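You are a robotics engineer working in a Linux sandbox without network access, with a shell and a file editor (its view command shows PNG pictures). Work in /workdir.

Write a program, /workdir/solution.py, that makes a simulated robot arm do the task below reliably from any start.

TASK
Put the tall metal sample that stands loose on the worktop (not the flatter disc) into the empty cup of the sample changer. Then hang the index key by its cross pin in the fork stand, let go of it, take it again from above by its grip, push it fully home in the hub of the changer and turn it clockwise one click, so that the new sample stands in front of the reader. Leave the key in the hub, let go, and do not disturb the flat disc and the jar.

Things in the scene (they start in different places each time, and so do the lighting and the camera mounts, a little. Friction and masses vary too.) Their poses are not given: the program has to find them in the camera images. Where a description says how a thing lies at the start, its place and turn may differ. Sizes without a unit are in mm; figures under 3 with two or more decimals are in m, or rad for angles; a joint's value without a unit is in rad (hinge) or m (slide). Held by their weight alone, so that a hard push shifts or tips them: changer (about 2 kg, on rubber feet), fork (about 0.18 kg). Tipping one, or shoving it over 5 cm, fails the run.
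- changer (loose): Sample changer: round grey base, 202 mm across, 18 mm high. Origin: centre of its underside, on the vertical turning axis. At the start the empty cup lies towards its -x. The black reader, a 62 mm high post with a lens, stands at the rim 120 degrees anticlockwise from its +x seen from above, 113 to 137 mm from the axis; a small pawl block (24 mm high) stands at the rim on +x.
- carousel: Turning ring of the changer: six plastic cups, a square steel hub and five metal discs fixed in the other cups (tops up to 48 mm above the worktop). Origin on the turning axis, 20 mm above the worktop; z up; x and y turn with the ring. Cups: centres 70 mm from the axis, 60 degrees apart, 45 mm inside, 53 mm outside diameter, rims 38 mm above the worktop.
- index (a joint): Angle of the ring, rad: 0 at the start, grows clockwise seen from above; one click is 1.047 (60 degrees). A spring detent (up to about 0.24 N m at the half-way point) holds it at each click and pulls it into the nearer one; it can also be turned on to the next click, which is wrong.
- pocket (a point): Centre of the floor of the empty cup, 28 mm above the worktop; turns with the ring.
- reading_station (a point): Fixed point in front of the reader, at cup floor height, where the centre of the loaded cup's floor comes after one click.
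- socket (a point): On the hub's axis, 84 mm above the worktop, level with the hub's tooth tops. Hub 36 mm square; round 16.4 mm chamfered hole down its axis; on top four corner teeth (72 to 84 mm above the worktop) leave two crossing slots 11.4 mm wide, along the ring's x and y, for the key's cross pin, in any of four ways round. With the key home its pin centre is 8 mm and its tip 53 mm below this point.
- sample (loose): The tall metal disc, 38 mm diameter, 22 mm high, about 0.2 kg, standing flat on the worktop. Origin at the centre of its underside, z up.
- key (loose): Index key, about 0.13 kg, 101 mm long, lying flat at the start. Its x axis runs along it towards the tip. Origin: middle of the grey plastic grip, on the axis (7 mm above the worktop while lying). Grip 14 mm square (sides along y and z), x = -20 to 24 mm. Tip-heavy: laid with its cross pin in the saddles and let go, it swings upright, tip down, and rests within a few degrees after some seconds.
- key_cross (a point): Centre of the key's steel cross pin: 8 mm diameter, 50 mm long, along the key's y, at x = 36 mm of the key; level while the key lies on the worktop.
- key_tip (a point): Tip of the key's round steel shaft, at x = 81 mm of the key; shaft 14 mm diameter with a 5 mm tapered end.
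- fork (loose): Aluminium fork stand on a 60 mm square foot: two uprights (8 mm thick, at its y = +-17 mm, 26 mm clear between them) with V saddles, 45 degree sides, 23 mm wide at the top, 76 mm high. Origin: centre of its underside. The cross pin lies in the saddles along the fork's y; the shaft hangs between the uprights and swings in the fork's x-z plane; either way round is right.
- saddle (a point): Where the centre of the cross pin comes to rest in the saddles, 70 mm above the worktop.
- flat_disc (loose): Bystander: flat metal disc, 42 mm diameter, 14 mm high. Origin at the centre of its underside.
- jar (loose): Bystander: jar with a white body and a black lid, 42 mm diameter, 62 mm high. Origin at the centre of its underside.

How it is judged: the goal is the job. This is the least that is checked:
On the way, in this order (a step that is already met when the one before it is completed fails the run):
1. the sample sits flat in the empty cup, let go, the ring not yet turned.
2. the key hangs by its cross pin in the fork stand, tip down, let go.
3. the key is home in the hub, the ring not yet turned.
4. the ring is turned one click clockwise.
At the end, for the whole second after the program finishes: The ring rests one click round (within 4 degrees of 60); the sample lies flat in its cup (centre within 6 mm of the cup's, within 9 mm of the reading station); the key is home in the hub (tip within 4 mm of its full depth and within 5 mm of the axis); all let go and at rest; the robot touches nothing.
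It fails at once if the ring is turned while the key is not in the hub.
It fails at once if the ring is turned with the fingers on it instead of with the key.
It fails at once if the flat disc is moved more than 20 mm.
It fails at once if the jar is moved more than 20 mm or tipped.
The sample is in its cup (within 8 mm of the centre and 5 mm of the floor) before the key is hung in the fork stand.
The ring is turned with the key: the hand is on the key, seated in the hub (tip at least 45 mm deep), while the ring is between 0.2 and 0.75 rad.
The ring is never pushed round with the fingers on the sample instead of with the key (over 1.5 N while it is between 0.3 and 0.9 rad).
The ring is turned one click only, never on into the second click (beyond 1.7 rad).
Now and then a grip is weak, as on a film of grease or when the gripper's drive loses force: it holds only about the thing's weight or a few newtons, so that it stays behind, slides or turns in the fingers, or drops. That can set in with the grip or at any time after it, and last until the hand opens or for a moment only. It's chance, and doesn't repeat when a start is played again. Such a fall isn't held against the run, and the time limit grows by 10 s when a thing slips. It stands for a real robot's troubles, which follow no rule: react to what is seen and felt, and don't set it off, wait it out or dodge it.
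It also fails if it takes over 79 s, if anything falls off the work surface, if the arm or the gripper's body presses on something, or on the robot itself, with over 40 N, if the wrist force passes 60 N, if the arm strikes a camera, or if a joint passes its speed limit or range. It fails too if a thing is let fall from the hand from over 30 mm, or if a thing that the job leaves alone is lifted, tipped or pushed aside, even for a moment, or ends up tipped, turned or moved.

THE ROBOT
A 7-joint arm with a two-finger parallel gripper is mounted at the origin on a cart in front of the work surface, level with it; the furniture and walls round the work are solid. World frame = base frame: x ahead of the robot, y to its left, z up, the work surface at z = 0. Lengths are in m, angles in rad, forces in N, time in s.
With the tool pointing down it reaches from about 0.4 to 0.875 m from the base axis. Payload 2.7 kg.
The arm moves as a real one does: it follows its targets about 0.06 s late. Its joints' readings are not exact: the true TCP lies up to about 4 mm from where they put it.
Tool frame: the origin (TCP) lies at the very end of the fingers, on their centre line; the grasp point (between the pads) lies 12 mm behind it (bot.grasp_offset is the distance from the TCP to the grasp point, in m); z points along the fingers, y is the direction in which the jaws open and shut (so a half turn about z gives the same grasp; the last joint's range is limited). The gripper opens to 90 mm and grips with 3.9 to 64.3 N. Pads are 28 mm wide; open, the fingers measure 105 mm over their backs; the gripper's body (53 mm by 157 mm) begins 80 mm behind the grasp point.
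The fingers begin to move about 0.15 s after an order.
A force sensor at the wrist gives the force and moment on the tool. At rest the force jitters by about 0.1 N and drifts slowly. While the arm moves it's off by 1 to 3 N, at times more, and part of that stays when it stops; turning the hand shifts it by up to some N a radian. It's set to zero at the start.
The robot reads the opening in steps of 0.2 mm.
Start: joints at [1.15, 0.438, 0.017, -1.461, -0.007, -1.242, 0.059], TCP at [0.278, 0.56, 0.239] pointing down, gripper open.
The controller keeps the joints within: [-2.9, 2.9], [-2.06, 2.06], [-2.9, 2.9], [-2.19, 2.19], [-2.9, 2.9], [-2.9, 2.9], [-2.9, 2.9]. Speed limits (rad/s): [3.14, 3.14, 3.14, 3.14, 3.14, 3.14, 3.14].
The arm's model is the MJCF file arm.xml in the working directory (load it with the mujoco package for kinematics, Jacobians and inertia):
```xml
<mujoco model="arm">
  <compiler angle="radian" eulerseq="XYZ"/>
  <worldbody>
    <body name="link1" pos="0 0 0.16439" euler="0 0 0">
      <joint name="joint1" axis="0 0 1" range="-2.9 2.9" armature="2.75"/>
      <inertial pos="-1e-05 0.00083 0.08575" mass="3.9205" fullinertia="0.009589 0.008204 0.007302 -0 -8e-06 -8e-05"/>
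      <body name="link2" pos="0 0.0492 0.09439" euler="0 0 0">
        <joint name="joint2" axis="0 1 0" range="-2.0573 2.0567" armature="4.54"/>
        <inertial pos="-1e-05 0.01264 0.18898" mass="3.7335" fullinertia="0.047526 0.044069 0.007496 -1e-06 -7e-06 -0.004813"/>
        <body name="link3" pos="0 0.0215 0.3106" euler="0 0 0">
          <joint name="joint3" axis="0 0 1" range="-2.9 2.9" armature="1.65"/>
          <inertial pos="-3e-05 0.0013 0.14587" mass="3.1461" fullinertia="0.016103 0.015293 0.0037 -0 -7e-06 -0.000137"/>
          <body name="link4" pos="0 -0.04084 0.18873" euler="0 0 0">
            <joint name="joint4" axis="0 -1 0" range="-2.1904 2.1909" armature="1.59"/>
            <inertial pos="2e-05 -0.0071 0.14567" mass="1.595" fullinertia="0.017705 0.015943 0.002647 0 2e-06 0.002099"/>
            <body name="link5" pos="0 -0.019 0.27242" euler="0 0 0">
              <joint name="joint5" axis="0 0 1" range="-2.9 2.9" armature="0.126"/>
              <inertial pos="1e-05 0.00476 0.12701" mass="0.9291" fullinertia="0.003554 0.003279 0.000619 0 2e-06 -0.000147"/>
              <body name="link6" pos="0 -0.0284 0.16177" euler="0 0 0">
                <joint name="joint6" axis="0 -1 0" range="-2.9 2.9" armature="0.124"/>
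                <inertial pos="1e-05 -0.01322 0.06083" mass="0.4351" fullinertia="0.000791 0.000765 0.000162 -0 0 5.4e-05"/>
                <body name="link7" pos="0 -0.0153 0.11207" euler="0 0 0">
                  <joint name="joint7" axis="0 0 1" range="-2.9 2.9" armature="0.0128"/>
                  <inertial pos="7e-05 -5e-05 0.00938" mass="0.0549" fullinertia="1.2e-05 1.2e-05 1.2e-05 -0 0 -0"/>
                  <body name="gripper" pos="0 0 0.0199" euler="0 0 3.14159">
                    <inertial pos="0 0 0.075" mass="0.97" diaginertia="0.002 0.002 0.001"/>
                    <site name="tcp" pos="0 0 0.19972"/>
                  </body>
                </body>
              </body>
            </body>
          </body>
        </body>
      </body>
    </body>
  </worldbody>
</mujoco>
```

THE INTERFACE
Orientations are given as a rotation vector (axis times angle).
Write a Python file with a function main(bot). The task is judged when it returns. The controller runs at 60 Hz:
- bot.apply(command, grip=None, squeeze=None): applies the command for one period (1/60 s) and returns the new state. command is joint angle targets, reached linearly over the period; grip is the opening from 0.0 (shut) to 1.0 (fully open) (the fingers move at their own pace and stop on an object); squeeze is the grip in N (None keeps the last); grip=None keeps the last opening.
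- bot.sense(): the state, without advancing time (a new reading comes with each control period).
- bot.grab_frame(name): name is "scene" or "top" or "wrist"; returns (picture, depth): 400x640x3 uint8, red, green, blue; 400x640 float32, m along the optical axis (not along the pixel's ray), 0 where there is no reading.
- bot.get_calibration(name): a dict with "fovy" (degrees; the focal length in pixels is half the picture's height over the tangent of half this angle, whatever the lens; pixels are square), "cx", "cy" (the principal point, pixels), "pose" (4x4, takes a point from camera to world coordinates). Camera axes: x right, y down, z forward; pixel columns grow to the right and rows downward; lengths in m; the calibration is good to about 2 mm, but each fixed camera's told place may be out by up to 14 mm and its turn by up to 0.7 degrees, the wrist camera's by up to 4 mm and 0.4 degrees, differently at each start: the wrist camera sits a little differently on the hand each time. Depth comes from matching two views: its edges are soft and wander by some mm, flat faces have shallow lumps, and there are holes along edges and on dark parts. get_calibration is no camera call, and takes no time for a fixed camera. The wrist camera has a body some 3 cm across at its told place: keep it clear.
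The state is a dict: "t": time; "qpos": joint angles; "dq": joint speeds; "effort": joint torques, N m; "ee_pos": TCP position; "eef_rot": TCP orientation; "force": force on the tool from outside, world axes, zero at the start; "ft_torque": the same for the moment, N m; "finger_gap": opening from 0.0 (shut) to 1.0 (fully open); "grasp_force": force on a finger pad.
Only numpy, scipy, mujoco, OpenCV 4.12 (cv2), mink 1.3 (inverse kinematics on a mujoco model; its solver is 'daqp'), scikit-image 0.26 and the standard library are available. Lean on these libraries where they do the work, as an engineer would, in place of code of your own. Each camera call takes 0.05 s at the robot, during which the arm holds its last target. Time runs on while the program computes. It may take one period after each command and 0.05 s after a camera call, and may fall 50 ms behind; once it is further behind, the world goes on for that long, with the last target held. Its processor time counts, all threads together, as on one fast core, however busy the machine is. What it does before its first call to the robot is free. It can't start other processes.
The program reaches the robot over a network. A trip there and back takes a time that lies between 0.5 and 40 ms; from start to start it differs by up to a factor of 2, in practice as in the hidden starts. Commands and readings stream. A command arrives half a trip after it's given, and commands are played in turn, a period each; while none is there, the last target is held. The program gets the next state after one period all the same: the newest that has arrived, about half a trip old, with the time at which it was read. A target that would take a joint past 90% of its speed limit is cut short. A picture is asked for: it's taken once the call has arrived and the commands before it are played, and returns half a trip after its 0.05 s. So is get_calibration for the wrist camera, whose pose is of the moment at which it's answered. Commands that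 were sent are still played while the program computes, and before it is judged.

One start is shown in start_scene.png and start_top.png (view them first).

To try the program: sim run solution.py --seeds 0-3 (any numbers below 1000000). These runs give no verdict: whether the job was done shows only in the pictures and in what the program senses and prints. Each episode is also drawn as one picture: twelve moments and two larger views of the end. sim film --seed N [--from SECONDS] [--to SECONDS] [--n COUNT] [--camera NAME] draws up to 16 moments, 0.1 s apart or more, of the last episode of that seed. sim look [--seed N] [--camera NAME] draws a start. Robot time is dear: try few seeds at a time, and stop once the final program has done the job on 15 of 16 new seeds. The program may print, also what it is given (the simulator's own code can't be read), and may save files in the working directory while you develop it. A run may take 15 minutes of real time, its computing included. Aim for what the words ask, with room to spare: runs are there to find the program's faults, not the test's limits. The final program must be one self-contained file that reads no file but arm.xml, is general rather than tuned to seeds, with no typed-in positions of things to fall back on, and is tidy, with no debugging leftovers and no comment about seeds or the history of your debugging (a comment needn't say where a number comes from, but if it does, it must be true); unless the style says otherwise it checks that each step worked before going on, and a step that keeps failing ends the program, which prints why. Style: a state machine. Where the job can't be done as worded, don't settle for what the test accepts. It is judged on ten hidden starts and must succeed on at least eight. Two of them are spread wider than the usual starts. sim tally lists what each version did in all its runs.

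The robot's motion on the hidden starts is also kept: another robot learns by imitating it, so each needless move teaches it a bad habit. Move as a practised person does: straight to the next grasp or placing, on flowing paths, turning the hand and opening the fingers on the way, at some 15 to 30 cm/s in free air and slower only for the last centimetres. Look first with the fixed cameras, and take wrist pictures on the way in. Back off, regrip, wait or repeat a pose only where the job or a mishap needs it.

```bash
cd /workdir; ls -la; sim --help; nproc; python -V
```

View /workdir/start_scene.png

View /workdir/start_top.png

```text
total 728
drwxr-xr-x  3 agent agent   4096 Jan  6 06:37 .
drwxr-xr-x 23 root  root    4096 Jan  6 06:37 ..
-rw-r--r--  1 agent agent   2395 Jan  1  1970 arm.xml
drwxr-xr-x  2 agent agent   4096 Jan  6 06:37 pics
-rw-r--r--  1 agent agent 321113 Jan  1  1970 start_scene.png
-rw-r--r--  1 agent agent 401514 Jan  1  1970 start_top.png
usage: sim [-h] {run,look,film,tally} ...

positional arguments:
  {run,look,film,tally}

options:
  -h, --help            show this help message and exit
4
Python 3.13.15
```

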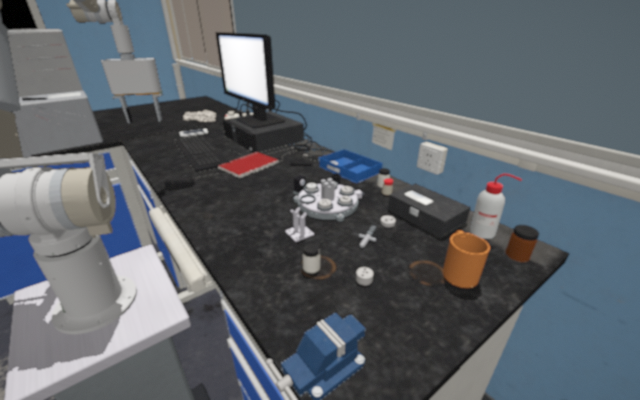

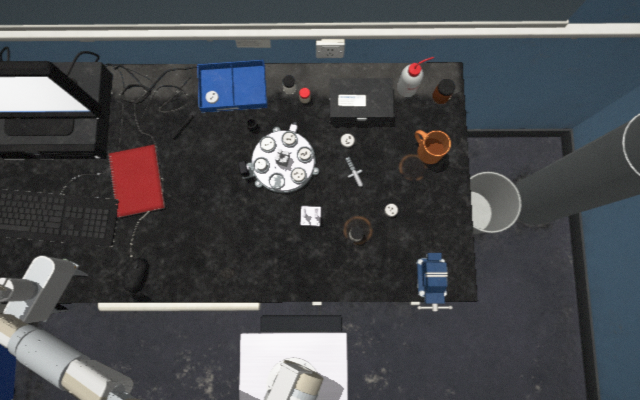

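```bash
cd /workdir; for c in run look film tally; do sim $c --help; done; ls pics; cat arm.xml | head -5; sim tally; pip list 2>/dev/null
```

```text
usage: sim run [-h] [--seeds SEEDS] [--film] program

positional arguments:
  program

options:
  -h, --help     show this help message and exit
  --seeds SEEDS
  --film
usage: sim look [-h] [--seed SEED] [--camera CAMERA]

options:
  -h, --help       show this help message and exit
  --seed SEED
  --camera CAMERA
usage: sim film [-h] [--seed SEED] [--from START] [--to STOP] [--n N]
                [--camera CAMERA]

options:
  -h, --help       show this help message and exit
  --seed SEED
  --from START
  --to STOP
  --n N
  --camera CAMERA
usage: sim tally [-h] [program]

positional arguments:
  program

options:
  -h, --help  show this help message and exit
<mujoco model="arm">
  <compiler angle="radian" eulerseq="XYZ"/>
  <worldbody>
    <body name="link1" pos="0 0 0.16439" euler="0 0 0">
      <joint name="joint1" axis="0 0 1" range="-2.9 2.9" armature="2.75"/>
no runs yet
```

```bash
cd /workdir; for s in 1 2 3 4 5 6; do sim look --seed $s --camera top; done; sim look --seed 1 --camera wrist; ls pics
```

```text
picture: /workdir/pics/look_1.png
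picture: /workdir/pics/look_2.png
picture: /workdir/pics/look_3.png
picture: /workdir/pics/look_4.png
picture: /workdir/pics/look_5.png
picture: /workdir/pics/look_6.png
picture: /workdir/pics/look_7.png
look_1.png
look_2.png
look_3.png
look_4.png
look_5.png
look_6.png
look_7.png
```

```bash
cd /workdir; python -c "
import cv2,numpy as np
ims=[cv2.imread(f'pics/look_{i}.png') for i in range(1,7)]
print([i.shape for i in ims])
cv2.imwrite('m.png',np.vstack([np.hstack(ims[i:i+2]) for i in (0,2,4)]))"
```

View /workdir/m.png

View /workdir/pics/look_7.png

```text
[(400, 640, 3), (400, 640, 3), (400, 640, 3), (400, 640, 3), (400, 640, 3), (400, 640, 3)]
```

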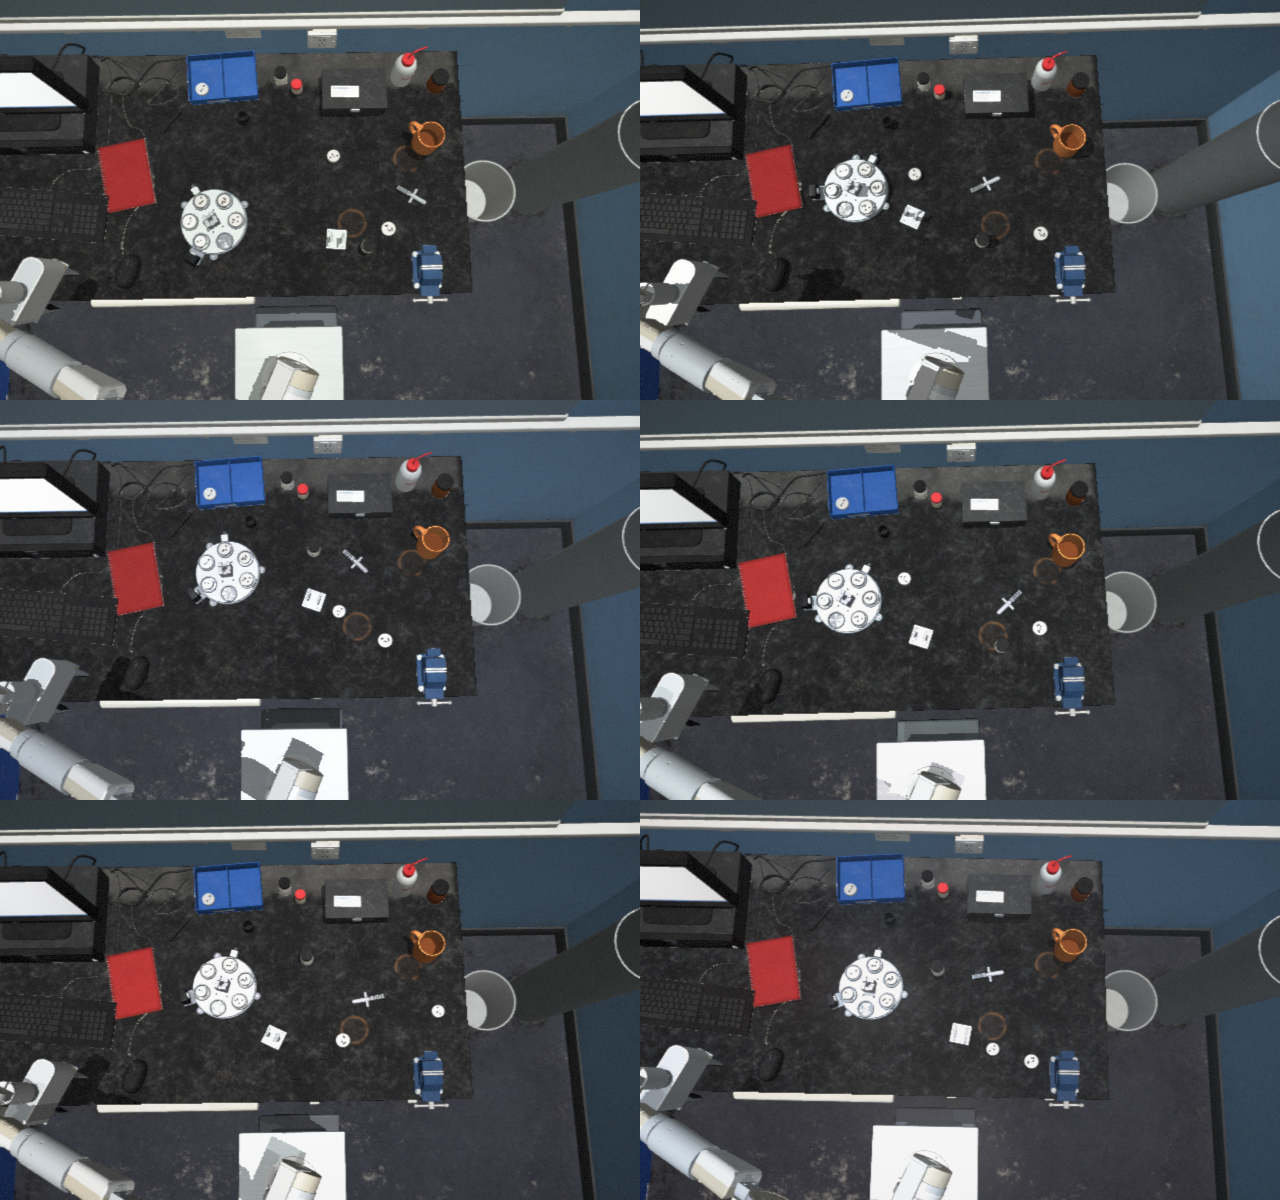

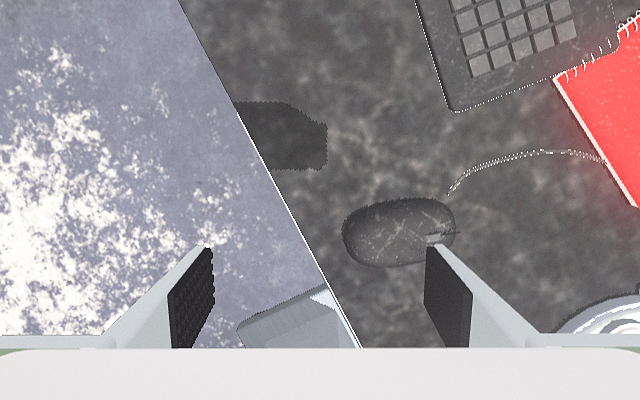

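```bash
cd /workdir; mkdir -p data dev; cat > dev/probe0.py <<'E'
import numpy as np, pickle, time, os
def main(bot):
    s=bot.sense(); print(s, bot.grasp_offset, [a for a in dir(bot) if not a.startswith('_')])
    d={'s':s}
    for n in ('top','scene','wrist'):
        d[n]=(bot.grab_frame(n),bot.get_calibration(n)); print(n,d[n][1],bot.sense()['t'])
    d['top2']=(bot.grab_frame('top'),bot.get_calibration('top'))
    pickle.dump(d,open('data/p0_%d.pkl'%(time.time()*1000%1e9),'wb'))
E
time sim run dev/probe0.py --seeds 0-3; ls data pics
```

```text
seed 0: ran (1.51 s)
  peaks (forces smoothed over 0.04 s; joint_speed as a share of its limit): {'wrist_N': 0.03, 'joint_speed': 0.0}
  printed:
    {'t': 0.0, 'qpos': array([ 1.15007067,  0.43928034,  0.01661561, -1.46223571, -0.00727338,
           -1.24187052,  0.05855491]), 'dq': array([-1.76347754e-03, -6.83343230e-04, -1.35190746e-03, -1.92780692e-04,
            1.03024463e-03,  3.05767076e-03,  6.46654938e-05]), 'effort': array([-3.70836521e-02, -2.87468395e+01, -1.03643868e+00,  1.53205794e+01,
           -5.45959589e-01, -1.57293982e-02,  3.58749623e-02]), 'ee_pos': array([0.27824559, 0.55917263, 0.2376156 ]), 'eef_rot': array([ 2.67021988e+00,  1.65354868e+00, -2.39368941e-03]), 'force': array([0., 0., 0.]), 'ft_torque': array([-0.00329834, -0.00213349, -0.00496122]), 'grasp_force': 0.0, 'finger_gap': 0.9993303571428571} 0.0115 ['PlanningError', 'apply', 'get_calibration', 'grab_frame', 'grasp_offset', 'sense']
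    top {'fovy': 43.96690660677395, 'cx': 314.8694559260066, 'cy': 199.4947108598032, 'pose': array([[-3.08564845e-03, -9.85527827e-01,  1.69485635e-01,
             3.05435120e-01],
           [-9.99994180e-01,  2.79433324e-03, -1.95731827e-03,
            -6.00154336e-02],
           [ 1.45539228e-03, -1.69490688e-01, -9.85530714e-01,
             1.52911646e+00],
           [ 0.00000000e+00,  0.00000000e+00,  0.00000000e+00,
             1.00000000e+00]])} 0.05
    scene {'fovy': 64.18836071495377, 'cx': 314.06386452602317, 'cy': 203.7396197294225, 'pose': array([[ 0.79765933, -0.33084866,  0.5042606 ,  0.08334036],
           [-0.60214649, -0.38967609,  0.69683007, -0.70673236],
           [-0.034047  , -0.85947176, -0.51004813,  0.53113298],
           [ 0.        ,  0.        ,  0.        ,  1.        ]])} 0.1
    wrist {'fovy': 48.224326316486476, 'cx': 318.50131681572446, 'cy': 211.0185666809845, 'pose': array([[ 8.94430884e-01, -4.34653104e-01, -1.05214418e-01,
             3.06935867e-01],
           [-4.47205366e-01, -8.69779579e-01, -2.08544587e-01,
             6.22016478e-01],
           [-8.68799889e-04,  2.33581172e-01, -9.72336918e-01,
             4.17190332e-01],
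           [ 0.00000000e+00,  0.00000000e+00,  0.00000000e+00,
             1.00000000e+00]])} 0.1583
seed 1: ran (1.52 s)
  peaks (forces smoothed over 0.04 s; joint_speed as a share of its limit): {'wrist_N': 0.03, 'joint_speed': 0.0}
  printed:
    {'t': 0.0, 'qpos': array([ 1.15010595,  0.43931267,  0.01656641, -1.46227082, -0.00726341,
           -1.24177721,  0.05848518]), 'dq': array([-1.52636968e-03, -8.11741467e-05,  1.74162516e-03,  1.20993781e-03,
            1.23377962e-03,  1.82689583e-03,  5.29203021e-04]), 'effort': array([-3.18503007e-02, -2.87078984e+01, -1.01771827e+00,  1.53669345e+01,
           -5.11271347e-01, -7.73285828e-04,  3.52652494e-02]), 'ee_pos': array([0.27825217, 0.55918074, 0.23758257]), 'eef_rot': array([ 2.67017738e+00,  1.65362851e+00, -2.35118205e-03]), 'force': array([0., 0., 0.]), 'ft_torque': array([ 0.00489579, -0.01120133,  0.00331403]), 'grasp_force': 0.0, 'finger_gap': 0.9993303571428571} 0.0115 ['PlanningError', 'apply', 'get_calibration', 'grab_frame', 'grasp_offset', 'sense']
    top {'fovy': 43.96690660677395, 'cx': 314.8694559260066, 'cy': 199.4947108598032, 'pose': array([[-1.88234551e-02, -9.88736664e-01,  1.48477224e-01,
             2.95317139e-01],
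           [-9.99819657e-01,  1.89884295e-02, -3.06470923e-04,
            -6.76861535e-02],
           [-2.51633026e-03, -1.48456216e-01, -9.88915780e-01,
             1.51828075e+00],
           [ 0.00000000e+00,  0.00000000e+00,  0.00000000e+00,
             1.00000000e+00]])} 0.05
    scene {'fovy': 64.18836071495377, 'cx': 314.06386452602317, 'cy': 203.7396197294225, 'pose': array([[ 0.8001035 , -0.30694032,  0.51538532,  0.10297238],
           [-0.59984972, -0.40389911,  0.69068504, -0.68601075],
           [-0.00383542, -0.86177326, -0.50727916,  0.52614043],
           [ 0.        ,  0.        ,  0.        ,  1.        ]])} 0.1083
    wrist {'fovy': 48.224326316486476, 'cx': 318.50131681572446, 'cy': 211.0185666809845, 'pose': array([[ 8.94430884e-01, -4.34653104e-01, -1.05214418e-01,
             3.06935830e-01],
           [-4.47205366e-01, -8.69779579e-01, -2.08544587e-01,
             6.22016541e-01],
           [-8.68799889e-04,  2.33581172e-01, -9.72336918e-01,
             4.17187944e-01],
           [ 0.00000000e+00,  0.00000000e+00,  0.00000000e+00,
             1.00000000e+00]])} 0.1583
seed 2: ran (1.51 s)
  peaks (forces smoothed over 0.04 s; joint_speed as a share of its limit): {'wrist_N': 0.03, 'joint_speed': 0.0}
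  printed:
    {'t': 0.0, 'qpos': array([ 1.15015343,  0.43931388,  0.0165891 , -1.462239  , -0.00730179,
           -1.24174891,  0.05850869]), 'dq': array([ 8.68744142e-04,  5.65766235e-04,  9.62659777e-04, -1.37487133e-03,
            1.03361640e-03,  9.99555302e-04,  2.79861154e-05]), 'effort': array([-3.77861645e-02, -2.87436420e+01, -1.07591883e+00,  1.53201547e+01,
           -5.35291258e-01, -1.30865209e-02, -6.24599898e-03]), 'ee_pos': array([0.27823553, 0.55921923, 0.23759551]), 'eef_rot': array([ 2.67014081e+00,  1.65371063e+00, -2.25109877e-03]), 'force': array([0., 0., 0.]), 'ft_torque': array([ 0.00123299,  0.00643257, -0.00350342]), 'grasp_force': 0.0, 'finger_gap': 0.9993303571428571} 0.0115 ['PlanningError', 'apply', 'get_calibration', 'grab_frame', 'grasp_offset', 'sense']
    top {'fovy': 43.96690660677395, 'cx': 314.8694559260066, 'cy': 199.4947108598032, 'pose': array([[-0.03031384, -0.9850182 ,  0.1697652 ,  0.2886022 ],
           [-0.99949253,  0.03153474,  0.00449936, -0.07903656],
           [-0.00978546, -0.16954266, -0.98547427,  1.55608771],
           [ 0.        ,  0.        ,  0.        ,  1.        ]])} 0.05
    scene {'fovy': 64.18836071495377, 'cx': 314.06386452602317, 'cy': 203.7396197294225, 'pose': array([[ 8.03956282e-01, -3.06645326e-01,  5.09532079e-01,
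             7.61118239e-02],
           [-5.94688402e-01, -4.14583266e-01,  6.88815229e-01,
            -7.00586500e-01],
           [ 2.15025468e-05, -8.56790149e-01, -5.15665240e-01,
             5.31793402e-01],
           [ 0.00000000e+00,  0.00000000e+00,  0.00000000e+00,
             1.00000000e+00]])} 0.1083
    wrist {'fovy': 48.224326316486476, 'cx': 318.50131681572446, 'cy': 211.0185666809845, 'pose': array([[ 8.94430884e-01, -4.34653104e-01, -1.05214418e-01,
             3.06937631e-01],
           [-4.47205366e-01, -8.69779579e-01, -2.08544587e-01,
             6.22018815e-01],
           [-8.68799889e-04,  2.33581172e-01, -9.72336918e-01,
             4.17185566e-01],
           [ 0.00000000e+00,  0.00000000e+00,  0.00000000e+00,
             1.00000000e+00]])} 0.1583
seed 3: ran (1.52 s)
  peaks (forces smoothed over 0.04 s; joint_speed as a share of its limit): {'wrist_N': 0.03, 'joint_speed': 0.0}
  printed:
    {'t': 0.0, 'qpos': array([ 1.15011922,  0.43930753,  0.01655386, -1.46224301, -0.00721594,
           -1.2417958 ,  0.05851981]), 'dq': array([ 2.23677307e-05,  8.85779400e-04, -3.29031264e-04, -9.97345885e-04,
            2.48054169e-04, -3.90459077e-04, -1.83463906e-04]), 'effort': array([ 1.74920685e-03, -2.87270128e+01, -1.05558811e+00,  1.52845916e+01,
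           -5.36303655e-01,  9.51587342e-03,  4.33924244e-02]), 'ee_pos': array([0.27823979, 0.55919219, 0.23759575]), 'eef_rot': array([ 2.67025168e+00,  1.65358531e+00, -2.36847945e-03]), 'force': array([0., 0., 0.]), 'ft_torque': array([-0.00325836, -0.00452971, -0.00692671]), 'grasp_force': 0.0, 'finger_gap': 0.9993303571428571} 0.0115 ['PlanningError', 'apply', 'get_calibration', 'grab_frame', 'grasp_offset', 'sense']
    top {'fovy': 43.96690660677395, 'cx': 314.8694559260066, 'cy': 199.4947108598032, 'pose': array([[-1.20488706e-02, -9.87908142e-01,  1.54571433e-01,
             3.02921632e-01],
           [-9.99927304e-01,  1.18330336e-02, -2.31636921e-03,
            -7.89646502e-02],
           [ 4.59311049e-04, -1.54588106e-01, -9.87978900e-01,
             1.54931695e+00],
           [ 0.00000000e+00,  0.00000000e+00,  0.00000000e+00,
             1.00000000e+00]])} 0.05
    scene {'fovy': 64.18836071495377, 'cx': 314.06386452602317, 'cy': 203.7396197294225, 'pose': array([[ 0.82412872, -0.27068591,  0.49753492,  0.08826788],
           [-0.56581069, -0.4335893 ,  0.7013263 , -0.68710362],
           [ 0.02588667, -0.85949372, -0.51049037,  0.53663653],
           [ 0.        ,  0.        ,  0.        ,  1.        ]])} 0.1083
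    wrist {'fovy': 48.224326316486476, 'cx': 318.50131681572446, 'cy': 211.0185666809845, 'pose': array([[ 8.94430884e-01, -4.34653104e-01, -1.05214418e-01,
             3.06936510e-01],
           [-4.47205366e-01, -8.69779579e-01, -2.08544587e-01,
             6.22017309e-01],
           [-8.68799889e-04,  2.33581172e-01, -9.72336918e-01,
             4.17188838e-01],
           [ 0.00000000e+00,  0.00000000e+00,  0.00000000e+00,
             1.00000000e+00]])} 0.1583
4 run
data:
p0_217479683.pkl
p0_217479738.pkl
p0_217479769.pkl
p0_217480381.pkl

pics:
look_1.png
look_2.png
look_3.png
look_4.png
look_5.png
look_6.png
look_7.png

real	0m4.342s
user	0m0.015s
sys	0m0.011s
```

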